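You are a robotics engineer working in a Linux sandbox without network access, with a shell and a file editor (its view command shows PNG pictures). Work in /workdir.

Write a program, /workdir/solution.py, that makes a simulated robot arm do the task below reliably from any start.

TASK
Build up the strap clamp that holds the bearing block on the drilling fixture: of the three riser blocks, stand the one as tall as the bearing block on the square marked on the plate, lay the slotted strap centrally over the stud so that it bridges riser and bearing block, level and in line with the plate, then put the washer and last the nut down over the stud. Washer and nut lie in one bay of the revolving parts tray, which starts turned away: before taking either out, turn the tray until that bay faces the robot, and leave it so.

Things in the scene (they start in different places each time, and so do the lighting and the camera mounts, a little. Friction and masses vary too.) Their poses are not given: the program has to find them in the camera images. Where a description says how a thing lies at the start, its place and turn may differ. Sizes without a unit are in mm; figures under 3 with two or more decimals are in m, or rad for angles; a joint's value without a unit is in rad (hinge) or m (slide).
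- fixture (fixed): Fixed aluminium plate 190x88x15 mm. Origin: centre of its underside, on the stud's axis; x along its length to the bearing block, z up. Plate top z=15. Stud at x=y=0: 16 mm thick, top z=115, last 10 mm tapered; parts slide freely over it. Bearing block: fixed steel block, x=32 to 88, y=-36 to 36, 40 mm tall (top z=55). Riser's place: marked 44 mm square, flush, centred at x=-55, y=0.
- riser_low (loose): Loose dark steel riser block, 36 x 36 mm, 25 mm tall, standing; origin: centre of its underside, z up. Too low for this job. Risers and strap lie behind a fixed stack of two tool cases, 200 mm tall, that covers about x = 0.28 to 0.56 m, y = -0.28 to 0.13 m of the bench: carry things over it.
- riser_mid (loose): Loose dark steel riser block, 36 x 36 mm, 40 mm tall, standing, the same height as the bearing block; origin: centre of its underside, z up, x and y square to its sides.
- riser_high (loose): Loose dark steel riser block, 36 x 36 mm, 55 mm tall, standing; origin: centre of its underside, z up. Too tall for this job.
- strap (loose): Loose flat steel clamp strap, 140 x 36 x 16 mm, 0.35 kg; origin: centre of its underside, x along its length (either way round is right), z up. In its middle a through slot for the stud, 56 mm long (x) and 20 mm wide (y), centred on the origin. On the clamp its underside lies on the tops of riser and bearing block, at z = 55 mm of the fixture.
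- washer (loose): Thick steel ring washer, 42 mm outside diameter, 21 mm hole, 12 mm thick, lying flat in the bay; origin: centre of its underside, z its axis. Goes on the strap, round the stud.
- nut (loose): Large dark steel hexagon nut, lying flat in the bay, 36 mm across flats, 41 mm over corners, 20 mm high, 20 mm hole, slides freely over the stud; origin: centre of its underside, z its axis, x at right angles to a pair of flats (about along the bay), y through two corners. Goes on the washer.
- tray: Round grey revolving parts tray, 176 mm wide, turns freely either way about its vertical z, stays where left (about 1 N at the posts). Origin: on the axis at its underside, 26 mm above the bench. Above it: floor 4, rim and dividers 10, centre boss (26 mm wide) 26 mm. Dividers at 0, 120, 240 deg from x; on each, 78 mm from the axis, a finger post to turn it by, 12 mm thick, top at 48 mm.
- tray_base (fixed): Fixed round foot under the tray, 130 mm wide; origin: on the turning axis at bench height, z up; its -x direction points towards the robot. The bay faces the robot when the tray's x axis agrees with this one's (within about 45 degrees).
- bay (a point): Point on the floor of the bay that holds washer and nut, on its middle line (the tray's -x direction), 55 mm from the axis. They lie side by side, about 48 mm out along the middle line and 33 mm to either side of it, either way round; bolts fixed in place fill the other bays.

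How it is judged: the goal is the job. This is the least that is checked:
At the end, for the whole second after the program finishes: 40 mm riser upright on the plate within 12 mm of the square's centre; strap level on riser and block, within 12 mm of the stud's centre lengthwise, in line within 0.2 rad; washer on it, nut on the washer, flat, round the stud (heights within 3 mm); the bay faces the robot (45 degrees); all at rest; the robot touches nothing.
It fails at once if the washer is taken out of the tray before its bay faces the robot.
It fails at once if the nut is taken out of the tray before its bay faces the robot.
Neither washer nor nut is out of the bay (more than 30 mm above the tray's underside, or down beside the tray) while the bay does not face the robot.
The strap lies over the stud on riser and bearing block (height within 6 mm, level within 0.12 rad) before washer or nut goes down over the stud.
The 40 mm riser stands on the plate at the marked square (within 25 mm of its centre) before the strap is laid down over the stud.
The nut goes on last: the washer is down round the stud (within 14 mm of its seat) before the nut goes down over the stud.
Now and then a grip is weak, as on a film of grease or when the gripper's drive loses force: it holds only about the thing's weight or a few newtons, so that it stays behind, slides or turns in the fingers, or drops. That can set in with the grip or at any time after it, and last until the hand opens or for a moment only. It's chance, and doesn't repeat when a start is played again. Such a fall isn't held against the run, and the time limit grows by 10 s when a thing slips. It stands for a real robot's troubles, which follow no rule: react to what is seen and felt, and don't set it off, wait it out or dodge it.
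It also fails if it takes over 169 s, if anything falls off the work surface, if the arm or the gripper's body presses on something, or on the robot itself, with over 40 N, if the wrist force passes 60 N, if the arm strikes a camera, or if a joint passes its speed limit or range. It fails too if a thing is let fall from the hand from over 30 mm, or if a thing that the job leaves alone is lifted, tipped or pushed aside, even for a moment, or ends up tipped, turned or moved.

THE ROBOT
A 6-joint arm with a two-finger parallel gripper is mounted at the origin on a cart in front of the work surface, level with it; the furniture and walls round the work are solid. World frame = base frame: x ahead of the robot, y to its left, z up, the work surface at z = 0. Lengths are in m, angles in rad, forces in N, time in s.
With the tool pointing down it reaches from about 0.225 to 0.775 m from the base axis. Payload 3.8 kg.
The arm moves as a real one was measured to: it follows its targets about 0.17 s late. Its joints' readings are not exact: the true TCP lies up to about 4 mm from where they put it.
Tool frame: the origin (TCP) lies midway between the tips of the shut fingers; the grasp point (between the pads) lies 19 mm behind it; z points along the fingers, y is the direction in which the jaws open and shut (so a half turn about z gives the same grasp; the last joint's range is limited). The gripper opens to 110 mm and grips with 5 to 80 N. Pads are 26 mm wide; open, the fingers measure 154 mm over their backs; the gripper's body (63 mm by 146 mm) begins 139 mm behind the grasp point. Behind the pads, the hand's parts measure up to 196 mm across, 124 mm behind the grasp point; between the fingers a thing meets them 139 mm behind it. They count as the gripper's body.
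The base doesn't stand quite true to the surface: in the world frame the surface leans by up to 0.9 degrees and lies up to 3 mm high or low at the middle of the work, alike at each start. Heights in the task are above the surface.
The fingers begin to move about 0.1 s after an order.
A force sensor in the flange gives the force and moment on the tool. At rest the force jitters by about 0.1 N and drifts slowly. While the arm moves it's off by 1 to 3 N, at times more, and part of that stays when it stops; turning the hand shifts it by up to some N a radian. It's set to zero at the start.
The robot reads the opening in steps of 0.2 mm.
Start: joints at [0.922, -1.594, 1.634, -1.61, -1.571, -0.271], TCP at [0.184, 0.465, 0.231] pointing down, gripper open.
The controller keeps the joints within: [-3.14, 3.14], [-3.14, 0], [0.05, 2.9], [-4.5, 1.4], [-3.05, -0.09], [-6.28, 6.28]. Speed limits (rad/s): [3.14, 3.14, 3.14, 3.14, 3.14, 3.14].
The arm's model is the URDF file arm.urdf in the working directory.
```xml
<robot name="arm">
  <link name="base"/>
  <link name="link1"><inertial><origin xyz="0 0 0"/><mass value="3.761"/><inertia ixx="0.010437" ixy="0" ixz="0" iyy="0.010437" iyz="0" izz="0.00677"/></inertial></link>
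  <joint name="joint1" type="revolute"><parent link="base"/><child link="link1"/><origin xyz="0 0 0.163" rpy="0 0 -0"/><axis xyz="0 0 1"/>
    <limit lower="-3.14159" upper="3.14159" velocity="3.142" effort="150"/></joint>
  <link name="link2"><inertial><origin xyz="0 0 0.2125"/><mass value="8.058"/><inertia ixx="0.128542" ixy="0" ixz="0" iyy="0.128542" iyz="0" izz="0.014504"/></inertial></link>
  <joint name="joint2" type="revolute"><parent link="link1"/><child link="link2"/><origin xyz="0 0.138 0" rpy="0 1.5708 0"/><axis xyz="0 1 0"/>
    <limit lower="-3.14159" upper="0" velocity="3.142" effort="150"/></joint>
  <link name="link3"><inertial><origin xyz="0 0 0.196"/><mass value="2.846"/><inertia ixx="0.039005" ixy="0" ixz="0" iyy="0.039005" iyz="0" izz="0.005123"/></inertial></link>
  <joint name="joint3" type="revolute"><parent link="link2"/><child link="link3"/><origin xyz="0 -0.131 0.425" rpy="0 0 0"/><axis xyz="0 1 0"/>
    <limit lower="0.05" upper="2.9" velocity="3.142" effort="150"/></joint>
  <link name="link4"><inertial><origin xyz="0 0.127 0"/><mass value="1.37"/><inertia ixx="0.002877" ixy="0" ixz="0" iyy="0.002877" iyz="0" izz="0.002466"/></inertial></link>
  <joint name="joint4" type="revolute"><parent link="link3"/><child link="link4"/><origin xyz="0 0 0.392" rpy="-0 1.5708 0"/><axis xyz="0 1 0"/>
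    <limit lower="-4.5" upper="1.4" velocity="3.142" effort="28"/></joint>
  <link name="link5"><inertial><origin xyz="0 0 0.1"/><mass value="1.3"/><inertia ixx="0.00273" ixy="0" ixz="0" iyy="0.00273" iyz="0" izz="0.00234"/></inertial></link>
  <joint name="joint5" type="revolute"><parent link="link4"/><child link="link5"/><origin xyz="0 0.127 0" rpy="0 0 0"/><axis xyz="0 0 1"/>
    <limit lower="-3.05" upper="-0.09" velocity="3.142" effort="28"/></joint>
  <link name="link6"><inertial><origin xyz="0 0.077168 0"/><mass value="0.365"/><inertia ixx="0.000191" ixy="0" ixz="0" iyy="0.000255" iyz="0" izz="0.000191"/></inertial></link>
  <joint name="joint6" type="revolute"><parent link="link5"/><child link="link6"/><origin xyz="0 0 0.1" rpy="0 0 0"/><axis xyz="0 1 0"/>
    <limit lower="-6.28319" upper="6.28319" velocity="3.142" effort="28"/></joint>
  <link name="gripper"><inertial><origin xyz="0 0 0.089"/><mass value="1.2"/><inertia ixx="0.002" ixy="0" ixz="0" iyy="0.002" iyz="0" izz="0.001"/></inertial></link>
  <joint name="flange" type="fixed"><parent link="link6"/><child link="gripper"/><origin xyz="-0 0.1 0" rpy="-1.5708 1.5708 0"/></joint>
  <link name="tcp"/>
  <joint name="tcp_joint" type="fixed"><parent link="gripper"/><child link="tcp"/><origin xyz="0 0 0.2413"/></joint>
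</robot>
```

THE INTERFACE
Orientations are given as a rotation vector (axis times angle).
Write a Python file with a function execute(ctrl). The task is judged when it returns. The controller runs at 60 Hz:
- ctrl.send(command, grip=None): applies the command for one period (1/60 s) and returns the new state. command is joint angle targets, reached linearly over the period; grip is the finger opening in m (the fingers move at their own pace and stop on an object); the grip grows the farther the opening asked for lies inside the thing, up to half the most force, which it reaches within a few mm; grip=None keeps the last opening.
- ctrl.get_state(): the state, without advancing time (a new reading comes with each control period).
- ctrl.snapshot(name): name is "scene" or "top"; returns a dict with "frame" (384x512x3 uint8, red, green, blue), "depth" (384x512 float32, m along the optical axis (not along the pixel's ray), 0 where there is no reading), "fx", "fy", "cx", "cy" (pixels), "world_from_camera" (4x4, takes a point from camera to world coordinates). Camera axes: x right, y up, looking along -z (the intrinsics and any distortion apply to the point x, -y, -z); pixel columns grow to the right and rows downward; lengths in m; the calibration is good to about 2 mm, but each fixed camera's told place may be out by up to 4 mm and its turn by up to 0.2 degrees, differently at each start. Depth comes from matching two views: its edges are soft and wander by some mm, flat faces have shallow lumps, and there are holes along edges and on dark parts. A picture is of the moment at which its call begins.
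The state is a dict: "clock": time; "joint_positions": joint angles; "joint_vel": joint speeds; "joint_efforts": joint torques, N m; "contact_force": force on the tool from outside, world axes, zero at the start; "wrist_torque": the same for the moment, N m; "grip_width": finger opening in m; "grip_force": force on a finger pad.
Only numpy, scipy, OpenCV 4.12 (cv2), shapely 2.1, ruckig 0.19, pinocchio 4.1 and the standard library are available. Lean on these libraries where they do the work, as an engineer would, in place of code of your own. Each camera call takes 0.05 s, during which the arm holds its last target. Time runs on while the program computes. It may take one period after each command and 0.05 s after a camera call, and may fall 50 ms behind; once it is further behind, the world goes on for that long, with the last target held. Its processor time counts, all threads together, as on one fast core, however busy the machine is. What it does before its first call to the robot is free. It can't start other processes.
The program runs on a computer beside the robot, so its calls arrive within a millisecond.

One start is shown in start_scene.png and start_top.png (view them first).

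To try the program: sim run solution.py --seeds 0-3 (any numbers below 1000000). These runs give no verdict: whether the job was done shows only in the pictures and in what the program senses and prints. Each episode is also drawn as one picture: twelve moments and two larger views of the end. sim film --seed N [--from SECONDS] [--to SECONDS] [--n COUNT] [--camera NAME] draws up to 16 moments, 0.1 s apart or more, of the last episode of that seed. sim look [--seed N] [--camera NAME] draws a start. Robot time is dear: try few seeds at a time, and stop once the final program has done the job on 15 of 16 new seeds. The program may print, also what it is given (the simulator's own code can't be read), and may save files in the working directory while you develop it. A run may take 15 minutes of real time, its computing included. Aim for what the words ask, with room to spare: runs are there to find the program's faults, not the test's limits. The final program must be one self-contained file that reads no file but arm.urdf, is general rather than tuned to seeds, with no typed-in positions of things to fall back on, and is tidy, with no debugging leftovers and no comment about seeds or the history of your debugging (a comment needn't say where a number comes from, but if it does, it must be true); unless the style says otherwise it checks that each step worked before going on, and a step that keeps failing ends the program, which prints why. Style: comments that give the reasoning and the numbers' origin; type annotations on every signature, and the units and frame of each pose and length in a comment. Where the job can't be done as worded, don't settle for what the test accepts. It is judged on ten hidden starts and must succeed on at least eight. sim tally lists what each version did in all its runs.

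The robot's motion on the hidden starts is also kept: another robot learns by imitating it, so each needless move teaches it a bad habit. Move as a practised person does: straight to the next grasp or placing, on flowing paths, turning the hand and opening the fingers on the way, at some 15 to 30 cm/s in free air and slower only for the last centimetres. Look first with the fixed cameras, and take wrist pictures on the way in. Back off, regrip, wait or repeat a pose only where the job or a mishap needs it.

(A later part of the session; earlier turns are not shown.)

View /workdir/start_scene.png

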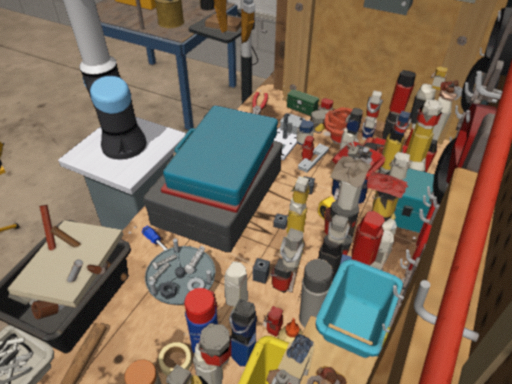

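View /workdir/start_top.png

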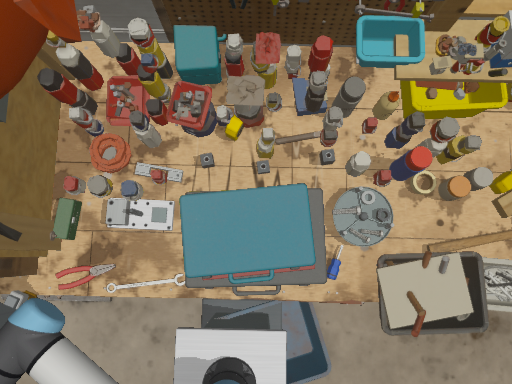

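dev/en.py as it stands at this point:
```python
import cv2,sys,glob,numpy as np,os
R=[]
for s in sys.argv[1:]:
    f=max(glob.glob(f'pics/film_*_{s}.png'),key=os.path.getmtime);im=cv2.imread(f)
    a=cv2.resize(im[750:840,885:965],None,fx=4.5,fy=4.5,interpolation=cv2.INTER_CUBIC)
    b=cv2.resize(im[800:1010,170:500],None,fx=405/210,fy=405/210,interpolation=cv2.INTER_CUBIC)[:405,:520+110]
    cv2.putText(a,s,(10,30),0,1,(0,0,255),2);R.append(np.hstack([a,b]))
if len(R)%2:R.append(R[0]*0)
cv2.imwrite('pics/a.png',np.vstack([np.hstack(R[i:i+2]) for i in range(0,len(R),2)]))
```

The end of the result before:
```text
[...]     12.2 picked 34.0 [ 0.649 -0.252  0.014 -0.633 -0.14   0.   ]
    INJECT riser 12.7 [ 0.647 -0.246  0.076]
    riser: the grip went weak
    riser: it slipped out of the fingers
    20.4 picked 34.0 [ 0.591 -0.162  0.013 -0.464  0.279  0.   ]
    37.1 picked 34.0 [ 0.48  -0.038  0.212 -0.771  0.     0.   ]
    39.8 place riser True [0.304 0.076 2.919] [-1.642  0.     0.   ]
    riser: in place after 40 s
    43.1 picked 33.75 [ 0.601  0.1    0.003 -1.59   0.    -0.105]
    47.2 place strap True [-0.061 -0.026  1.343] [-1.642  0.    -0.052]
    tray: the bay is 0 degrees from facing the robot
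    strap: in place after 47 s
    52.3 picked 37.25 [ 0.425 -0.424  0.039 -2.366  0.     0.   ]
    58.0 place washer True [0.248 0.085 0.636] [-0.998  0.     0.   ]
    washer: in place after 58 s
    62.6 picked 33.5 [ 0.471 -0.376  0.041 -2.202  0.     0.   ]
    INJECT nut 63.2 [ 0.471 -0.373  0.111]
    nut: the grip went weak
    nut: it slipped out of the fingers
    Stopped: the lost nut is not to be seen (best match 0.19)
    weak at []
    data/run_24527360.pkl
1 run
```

```bash
cd /workdir; python3 - <<'E'
import pickle,cv2,numpy as np
l,p,e=pickle.load(open('data/run_24527360.pkl','rb'))
s=[x for t,n,x in p if n=='top'][-2]
cv2.imwrite('pics/a.png',cv2.resize(s['frame'][120:340,200:480,::-1],None,fx=4,fy=4,interpolation=cv2.INTER_CUBIC))
E
```

View /workdir/pics/a.png

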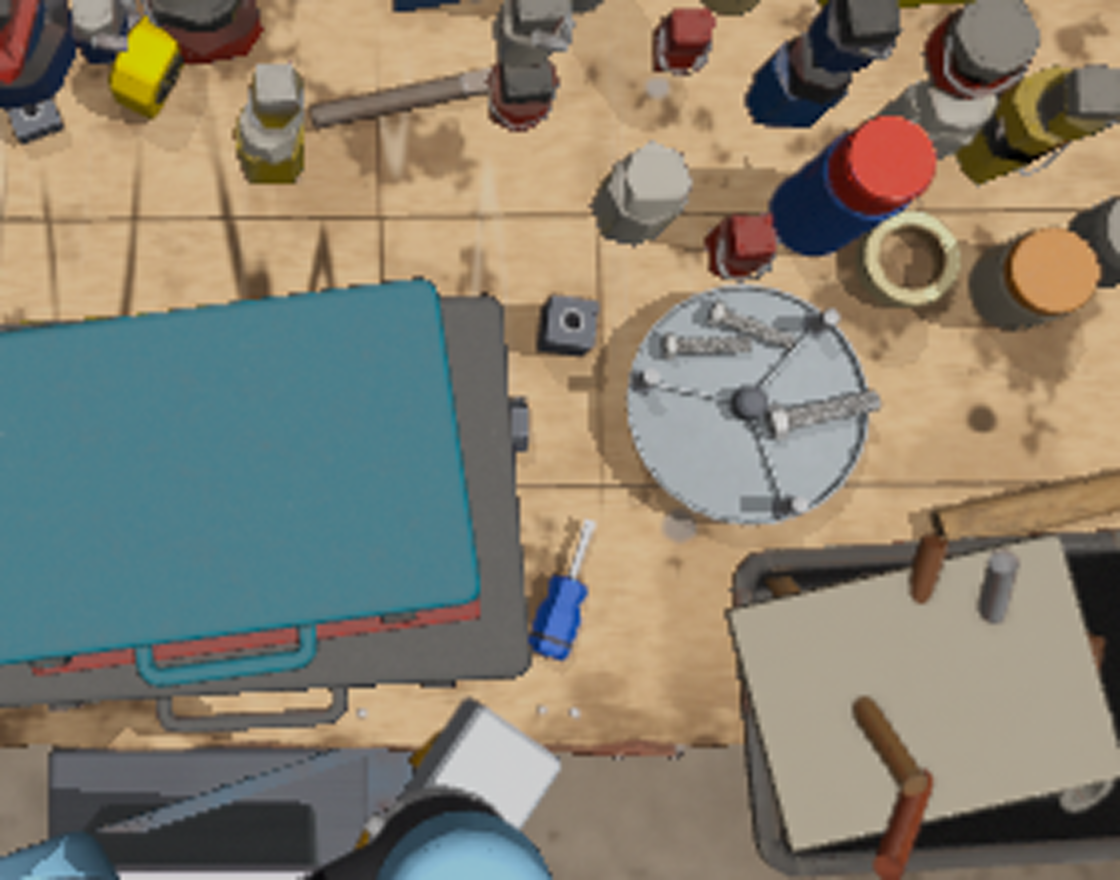

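```bash
cd /workdir; sim run solution.py --seeds 500-507 | grep -v -e drawn -e printed
```

```text
seed 500: ran (57.67 s, 0.58 s of it while the program computed)
  peaks (forces smoothed over 0.04 s; joint_speed as a share of its limit): {'wrist_N': 8.94, 'joint_speed': 0.55}
    riser: it may not be properly seated
    riser: in place after 27 s
    tray: the bay is 0 degrees from facing the robot
    strap: in place after 34 s
    washer: in place after 46 s
    nut: in place after 56 s
seed 501: ran (48.16 s, 0.59 s of it while the program computed)
  peaks (forces smoothed over 0.04 s; joint_speed as a share of its limit): {'wrist_N': 9.85, 'joint_speed': 0.43}
    riser: in place after 17 s
    tray: the bay is 15 degrees from facing the robot
    strap: in place after 25 s
    washer: in place after 36 s
    nut: in place after 46 s
seed 502: ran (44.97 s, 0.55 s of it while the program computed)
  peaks (forces smoothed over 0.04 s; joint_speed as a share of its limit): {'wrist_N': 11.61, 'joint_speed': 0.45}
    riser: in place after 16 s
    tray: the bay is 0 degrees from facing the robot
    strap: in place after 23 s
    washer: in place after 33 s
    nut: in place after 43 s
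seed 503: ran (47.22 s, 0.42 s of it while the program computed)
  peaks (forces smoothed over 0.04 s; joint_speed as a share of its limit): {'wrist_N': 11.05, 'joint_speed': 0.47}
    riser: in place after 16 s
    tray: the bay is 1 degrees from facing the robot
    strap: in place after 24 s
    washer: in place after 34 s
    nut: in place after 45 s
seed 504: ran (50.25 s, 0.5 s of it while the program computed)
  peaks (forces smoothed over 0.04 s; joint_speed as a share of its limit): {'wrist_N': 10.85, 'joint_speed': 0.37}
    riser: in place after 17 s
    tray: the bay is 1 degrees from facing the robot
    strap: in place after 25 s
    washer: in place after 35 s
    nut: the grip went weak
    nut: it slipped out of the fingers
    nut: in place after 48 s
seed 505: ran (46.03 s, 0.52 s of it while the program computed)
  peaks (forces smoothed over 0.04 s; joint_speed as a share of its limit): {'wrist_N': 9.05, 'joint_speed': 0.43}
    riser: in place after 16 s
    tray: the bay is 6 degrees from facing the robot
    strap: in place after 23 s
    washer: in place after 34 s
    nut: in place after 44 s
seed 506: ran (47.48 s, 0.51 s of it while the program computed)
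  peaks (forces smoothed over 0.04 s; joint_speed as a share of its limit): {'wrist_N': 11.58, 'joint_speed': 0.46}
    riser: in place after 17 s
    tray: the bay is 9 degrees from facing the robot
    strap: in place after 24 s
    washer: in place after 35 s
    nut: in place after 45 s
seed 507: ran (45.65 s, 0.47 s of it while the program computed)
  peaks (forces smoothed over 0.04 s; joint_speed as a share of its limit): {'wrist_N': 11.33, 'joint_speed': 0.46}
    riser: in place after 16 s
    tray: the bay is 1 degrees from facing the robot
    strap: in place after 23 s
    washer: in place after 34 s
    nut: in place after 44 s
8 run
```

```bash
cd /workdir; sim run solution.py --seeds 508-515 | grep -v -e drawn -e printed; python3 dev/en.py 500 501 502 503 504 505 506 507; cp pics/a.png pics/b.png; python3 dev/en.py 508 509 510 511 512 513 514 515
```

View /workdir/pics/b.png

View /workdir/pics/a.png

```text
seed 508: ran (47.11 s, 0.46 s of it while the program computed)
  peaks (forces smoothed over 0.04 s; joint_speed as a share of its limit): {'wrist_N': 10.2, 'joint_speed': 0.43}
    riser: in place after 17 s
    tray: the bay is 2 degrees from facing the robot
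    strap: in place after 24 s
    washer: in place after 34 s
    nut: in place after 45 s
seed 509: ran (45.92 s, 0.55 s of it while the program computed)
  peaks (forces smoothed over 0.04 s; joint_speed as a share of its limit): {'wrist_N': 10.16, 'joint_speed': 0.47}
    riser: in place after 16 s
    tray: the bay is 1 degrees from facing the robot
    strap: in place after 23 s
    washer: in place after 33 s
    nut: in place after 44 s
seed 510: ran (46.89 s, 0.42 s of it while the program computed)
  peaks (forces smoothed over 0.04 s; joint_speed as a share of its limit): {'wrist_N': 10.38, 'joint_speed': 0.4}
    riser: in place after 17 s
    tray: the bay is 1 degrees from facing the robot
    strap: in place after 24 s
    washer: in place after 34 s
    nut: in place after 45 s
seed 511: ran (46.12 s, 0.53 s of it while the program computed)
  peaks (forces smoothed over 0.04 s; joint_speed as a share of its limit): {'wrist_N': 11.81, 'joint_speed': 0.37}
    riser: in place after 17 s
    tray: the bay is 1 degrees from facing the robot
    strap: in place after 24 s
    washer: in place after 34 s
    nut: in place after 44 s
seed 512: ran (49.53 s, 0.54 s of it while the program computed)
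  peaks (forces smoothed over 0.04 s; joint_speed as a share of its limit): {'wrist_N': 10.98, 'joint_speed': 0.36}
    riser: in place after 16 s
    tray: the bay is 1 degrees from facing the robot
    strap: in place after 24 s
    washer: the grip went weak
    washer: in place after 37 s
    nut: in place after 47 s
seed 513: ran (48.01 s, 0.47 s of it while the program computed)
  peaks (forces smoothed over 0.04 s; joint_speed as a share of its limit): {'wrist_N': 9.11, 'joint_speed': 0.43}
    riser: in place after 17 s
    tray: the bay is 12 degrees from facing the robot
    strap: in place after 24 s
    washer: in place after 35 s
    nut: in place after 46 s
seed 514: ran (45.12 s, 0.43 s of it while the program computed)
  peaks (forces smoothed over 0.04 s; joint_speed as a share of its limit): {'wrist_N': 13.98, 'joint_speed': 0.4}
    riser: in place after 16 s
    tray: the bay is 0 degrees from facing the robot
    strap: in place after 23 s
    washer: in place after 33 s
    nut: in place after 43 s
seed 515: ran (55.55 s, 0.47 s of it while the program computed)
  peaks (forces smoothed over 0.04 s; joint_speed as a share of its limit): {'wrist_N': 8.44, 'joint_speed': 0.42}
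    riser: in place after 17 s
    tray: the bay is 1 degrees from facing the robot
    strap: in place after 24 s
    washer: the grip went weak
    washer: in place after 43 s
    nut: in place after 53 s
8 run
```

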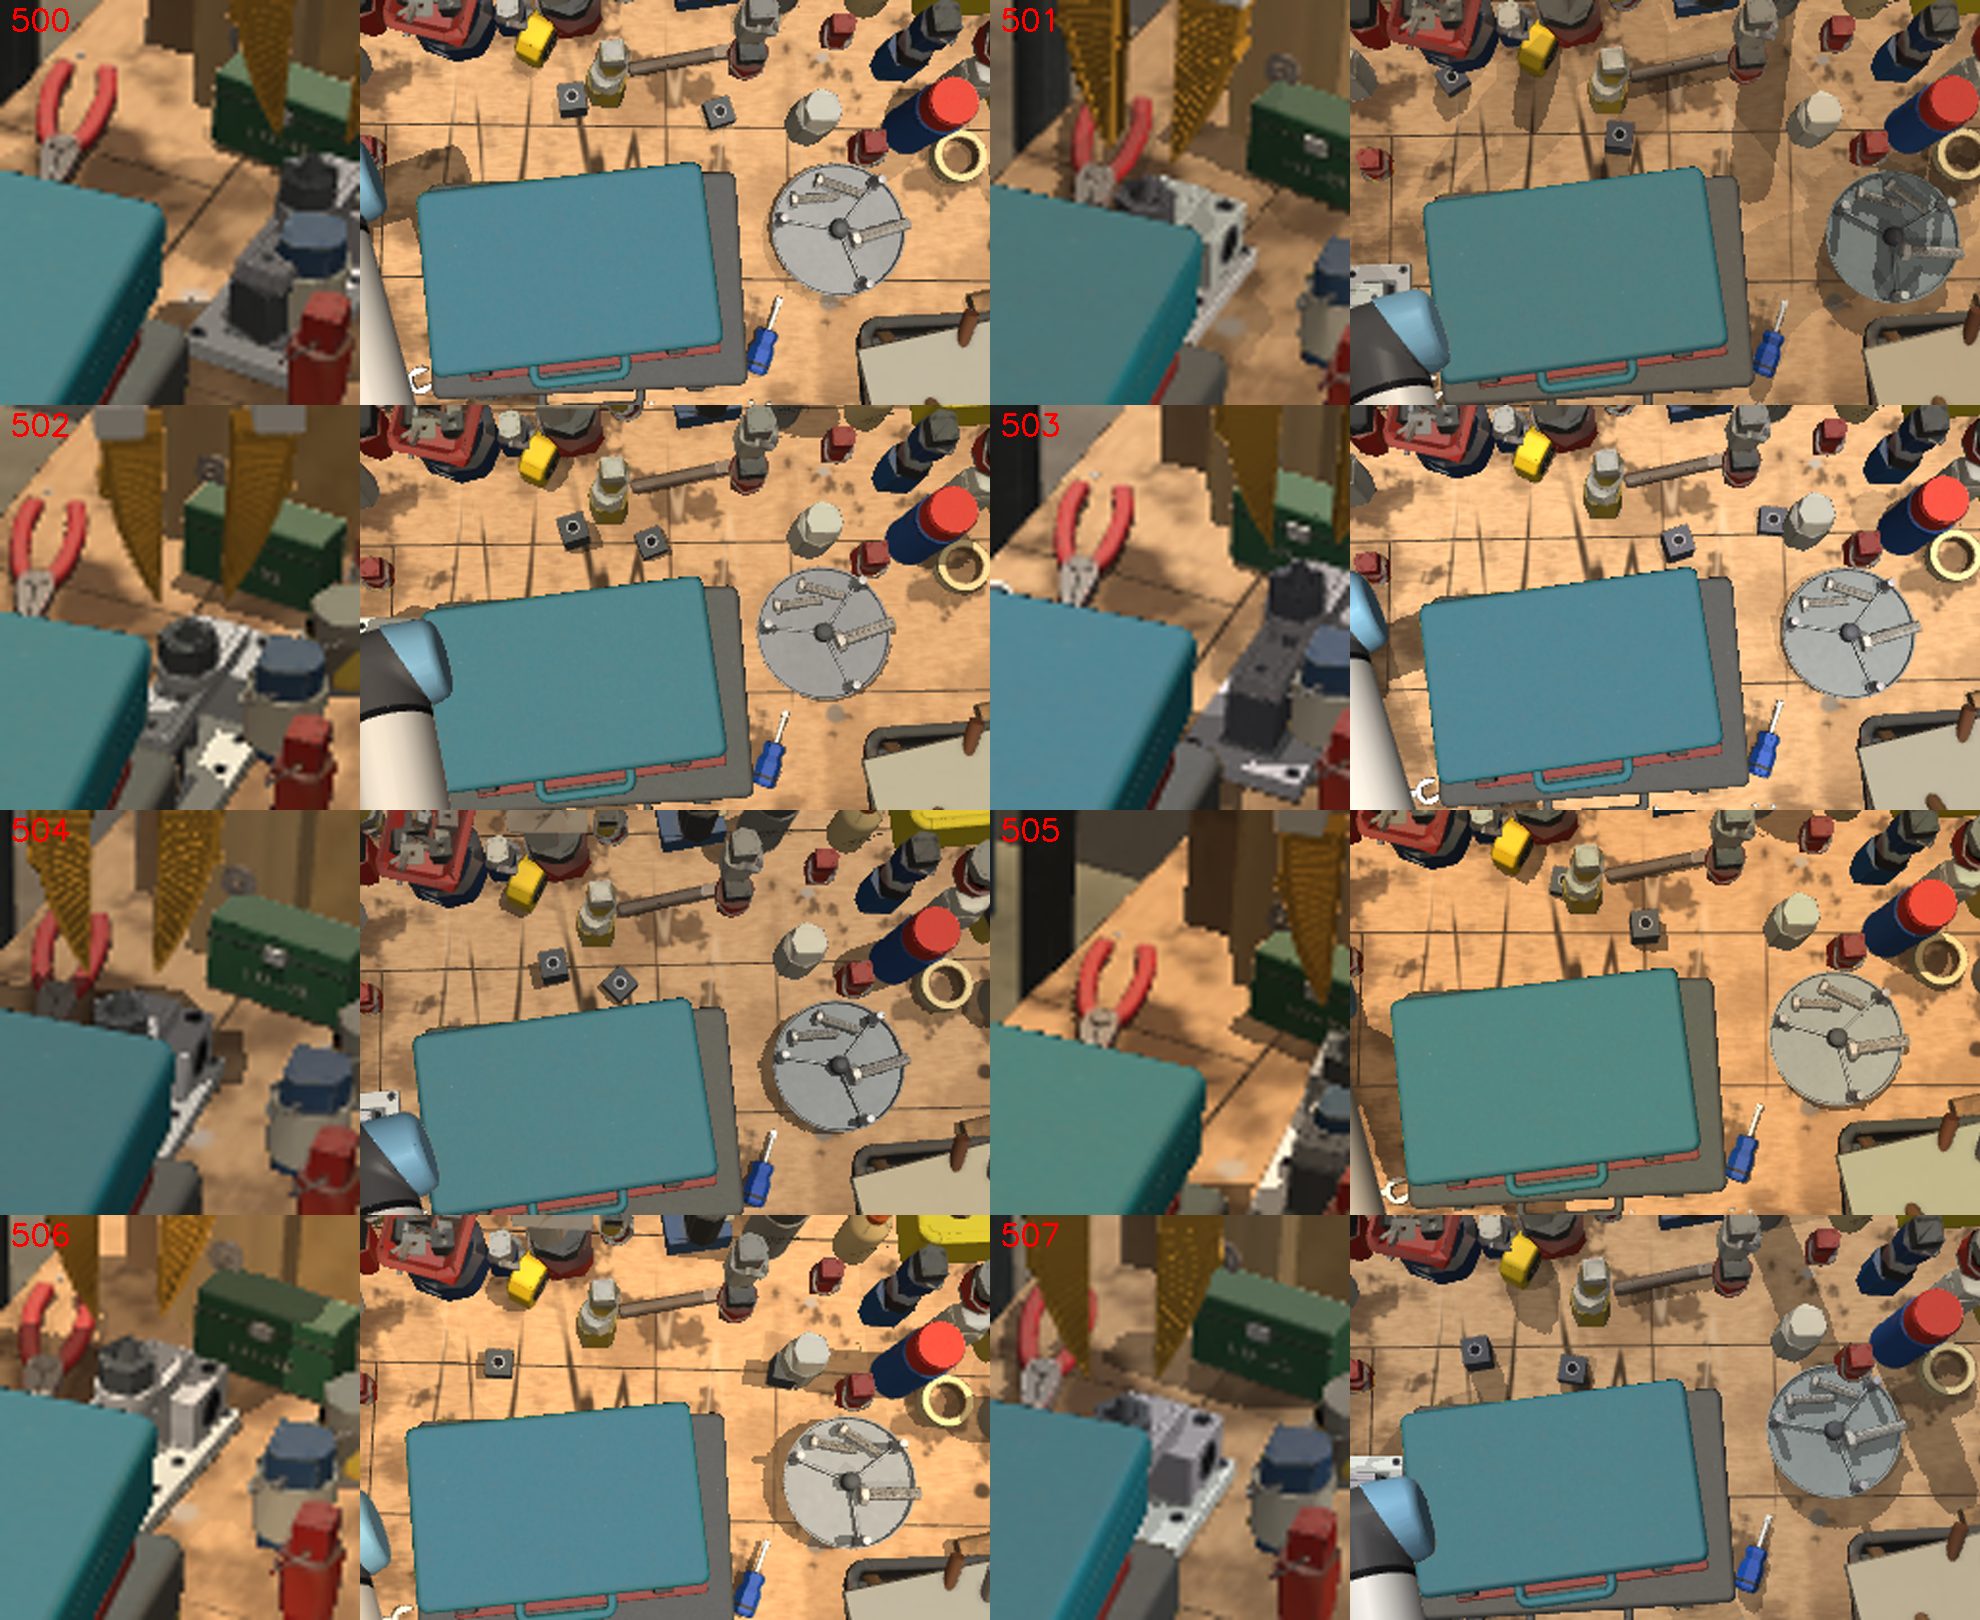

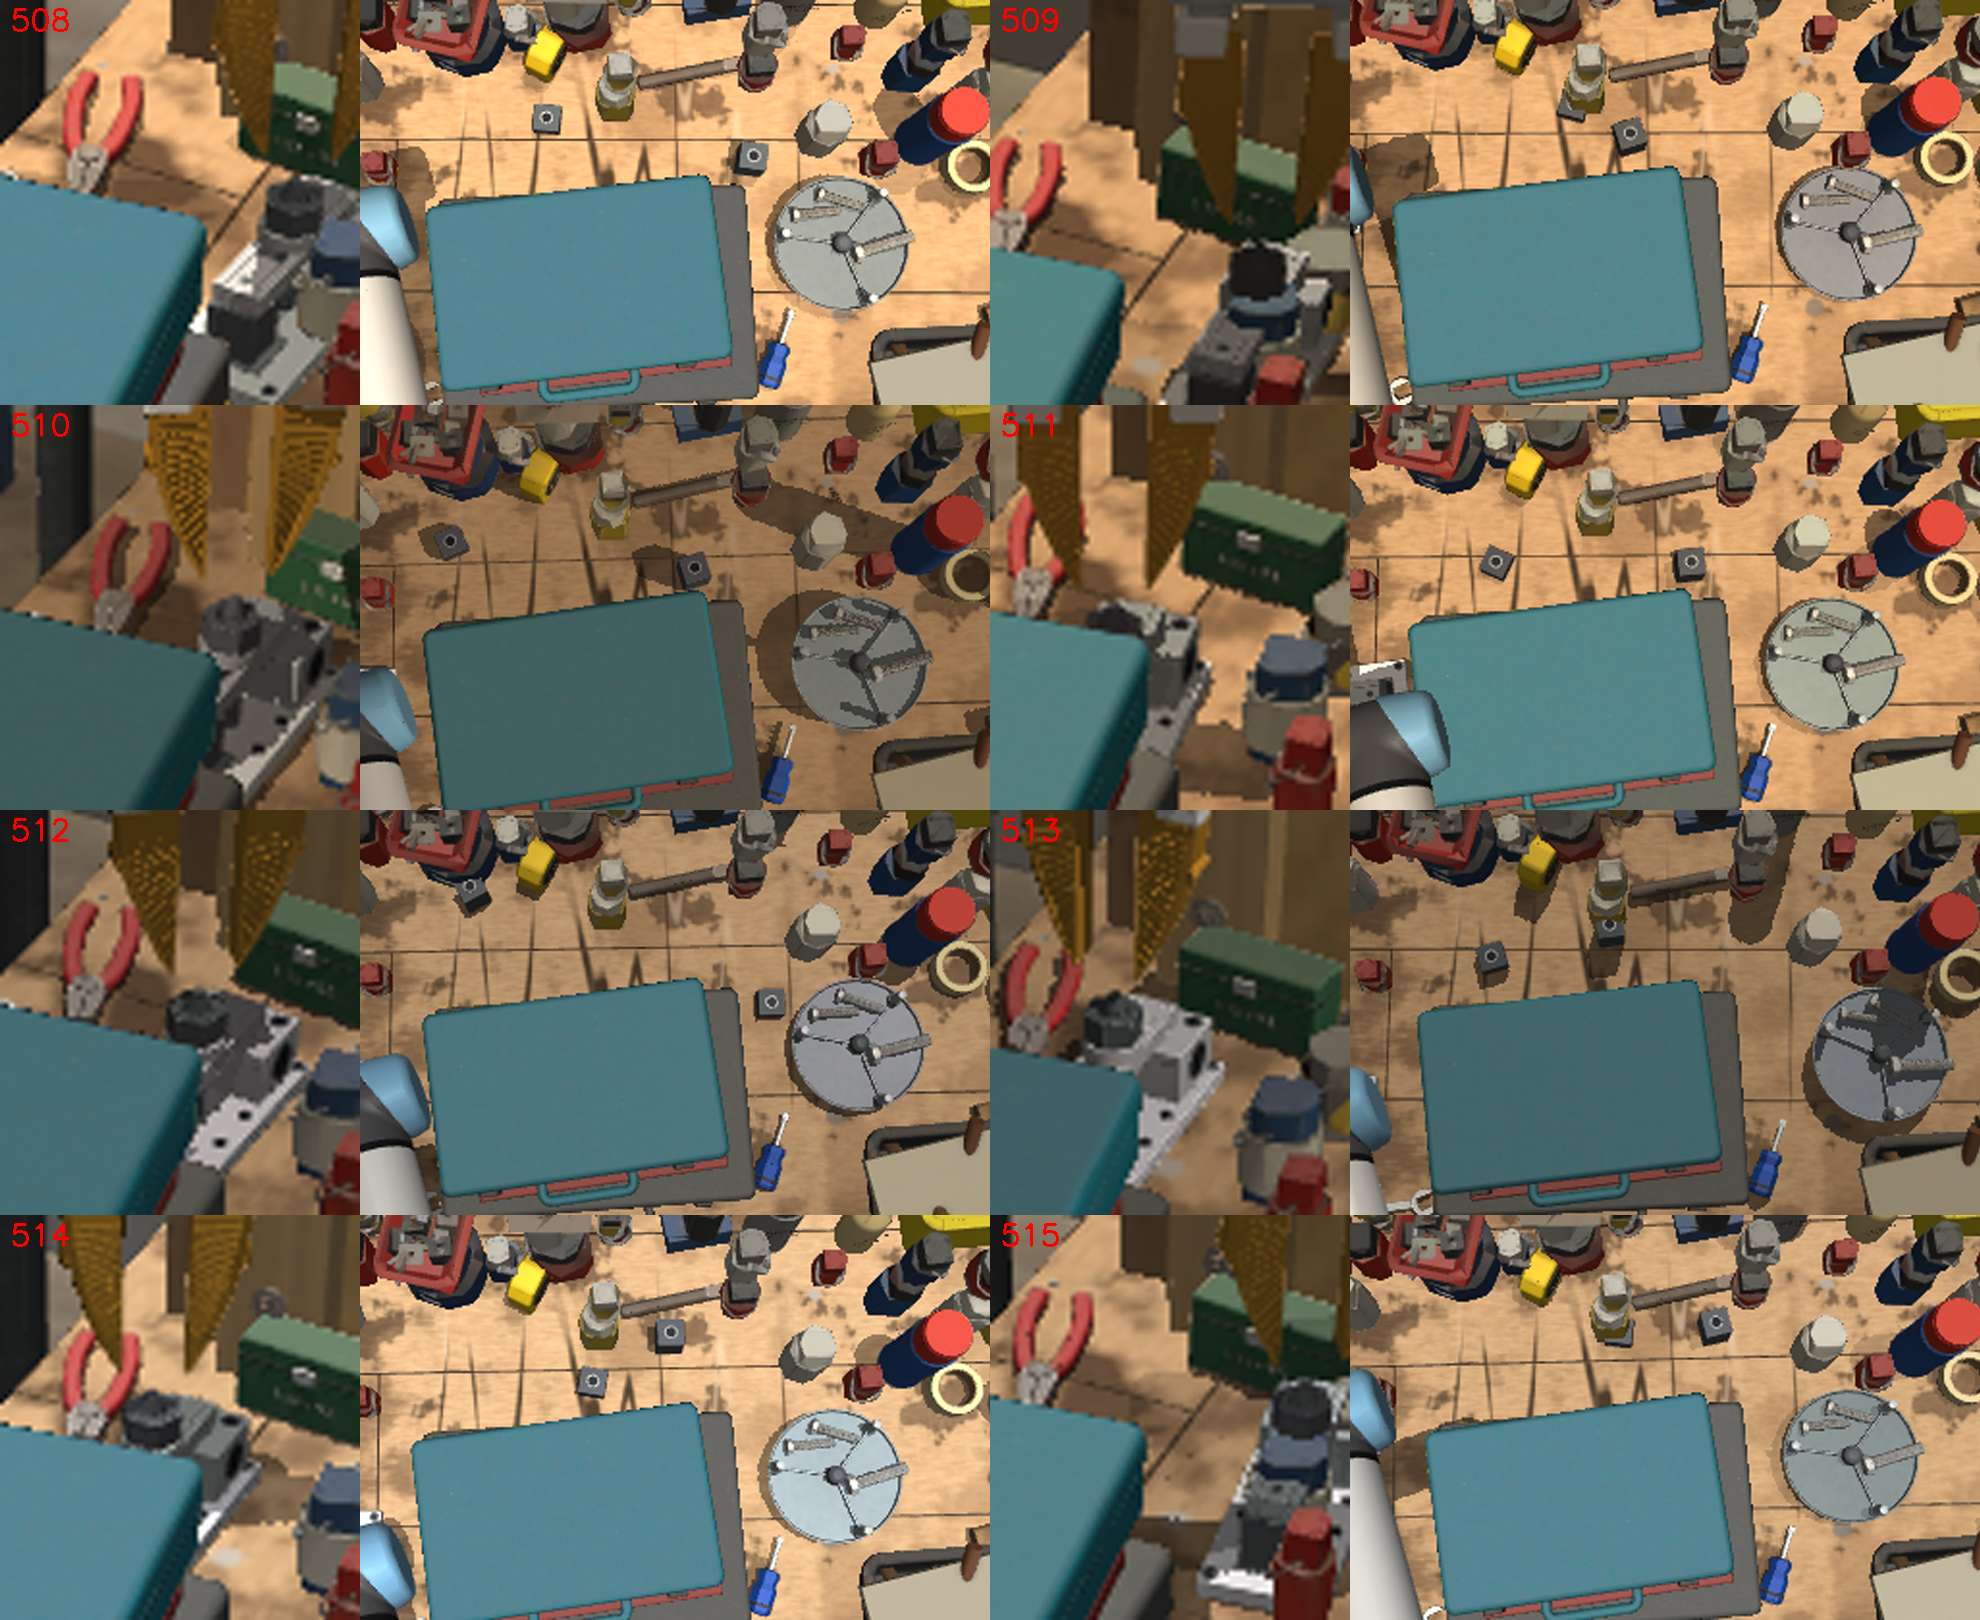

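```bash
cd /workdir; python3 -c "
import cv2,glob;im=cv2.imread(glob.glob('pics/film_*_505.png')[0]);cv2.imwrite('pics/a.png',cv2.resize(im[740:870,900:1030],None,fx=5,fy=5,interpolation=cv2.INTER_CUBIC))"; sim tally | tail -22; grep -n -i -E 'seed|DBG|debug|open\(|pickle' solution.py; python3 - <<'E'
import ast
t=ast.parse(open('/workdir/solution.py').read())
print([f.name for f in ast.walk(t) if isinstance(f,ast.FunctionDef) and (f.returns is None or any(a.annotation is None and a.arg!='self' for a in f.args.args))])
E
```

View /workdir/pics/a.png

```text
versions 1-12: 137 runs
version 13, dev/run2.py: 2 runs, on seeds 19,24; peak wrist force 49 N, highest fall 89 mm, largest shift of a thing to be left alone 0 mm
version 14, dev/run2.py: 2 runs, on seeds 33-34; peak wrist force 14 N, highest fall 111 mm, largest shift of a thing to be left alone 0 mm
version 15, dev/run2.py: 2 runs, on seeds 33-34; peak wrist force 13 N, highest fall 87 mm, largest shift of a thing to be left alone 0 mm
version 16, solution.py: 16 runs, on seeds 100-115; peak wrist force 14 N, highest fall 6 mm, largest shift of a thing to be left alone 0 mm
version 17, solution.py: 8 runs, on seeds 106,200-206; peak wrist force 51 N, highest fall 0 mm, largest shift of a thing to be left alone 0 mm
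version 18, dev/run.py: 4 runs, on seeds 15,201,205-206; peak wrist force 18 N, highest fall 0 mm, largest shift of a thing to be left alone 0 mm
version 19, dev/run.py: 2 runs, on seeds 54,201; peak wrist force 72 N, highest fall 0 mm, largest shift of a thing to be left alone 0 mm
version 20, dev/run.py: 2 runs, on seeds 48,54; peak wrist force 12 N, highest fall 0 mm, largest shift of a thing to be left alone 0 mm
version 21, dev/run.py: 2 runs, on seeds 433,439; peak wrist force 62 N, highest fall 710 mm, largest shift of a thing to be left alone 0 mm
version 22, dev/run.py: 1 runs, on seeds 439; peak wrist force 16 N, highest fall 0 mm, largest shift of a thing to be left alone 0 mm
version 23, dev/run2.py: 1 runs, on seeds 33; peak wrist force 13 N, highest fall 79 mm, largest shift of a thing to be left alone 0 mm
version 24, solution.py as it stands: 16 runs, on seeds 500-515; peak wrist force 14 N, highest fall 0 mm, largest shift of a thing to be left alone 0 mm
[]
```

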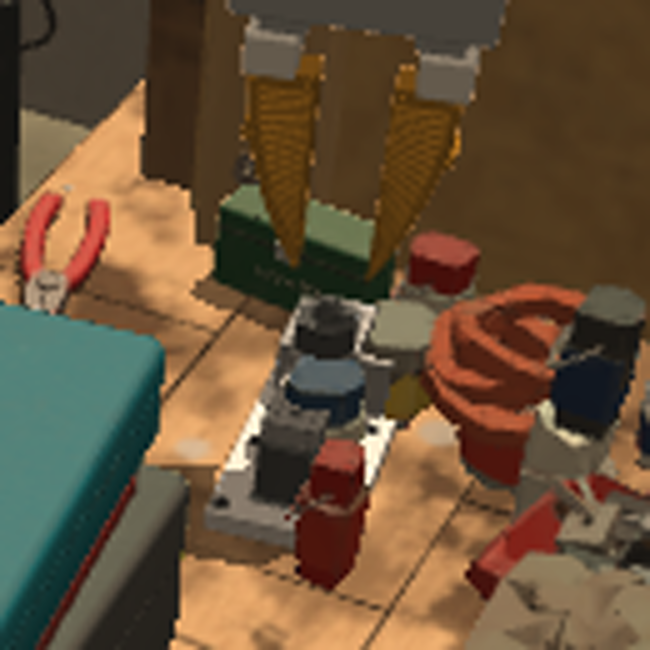

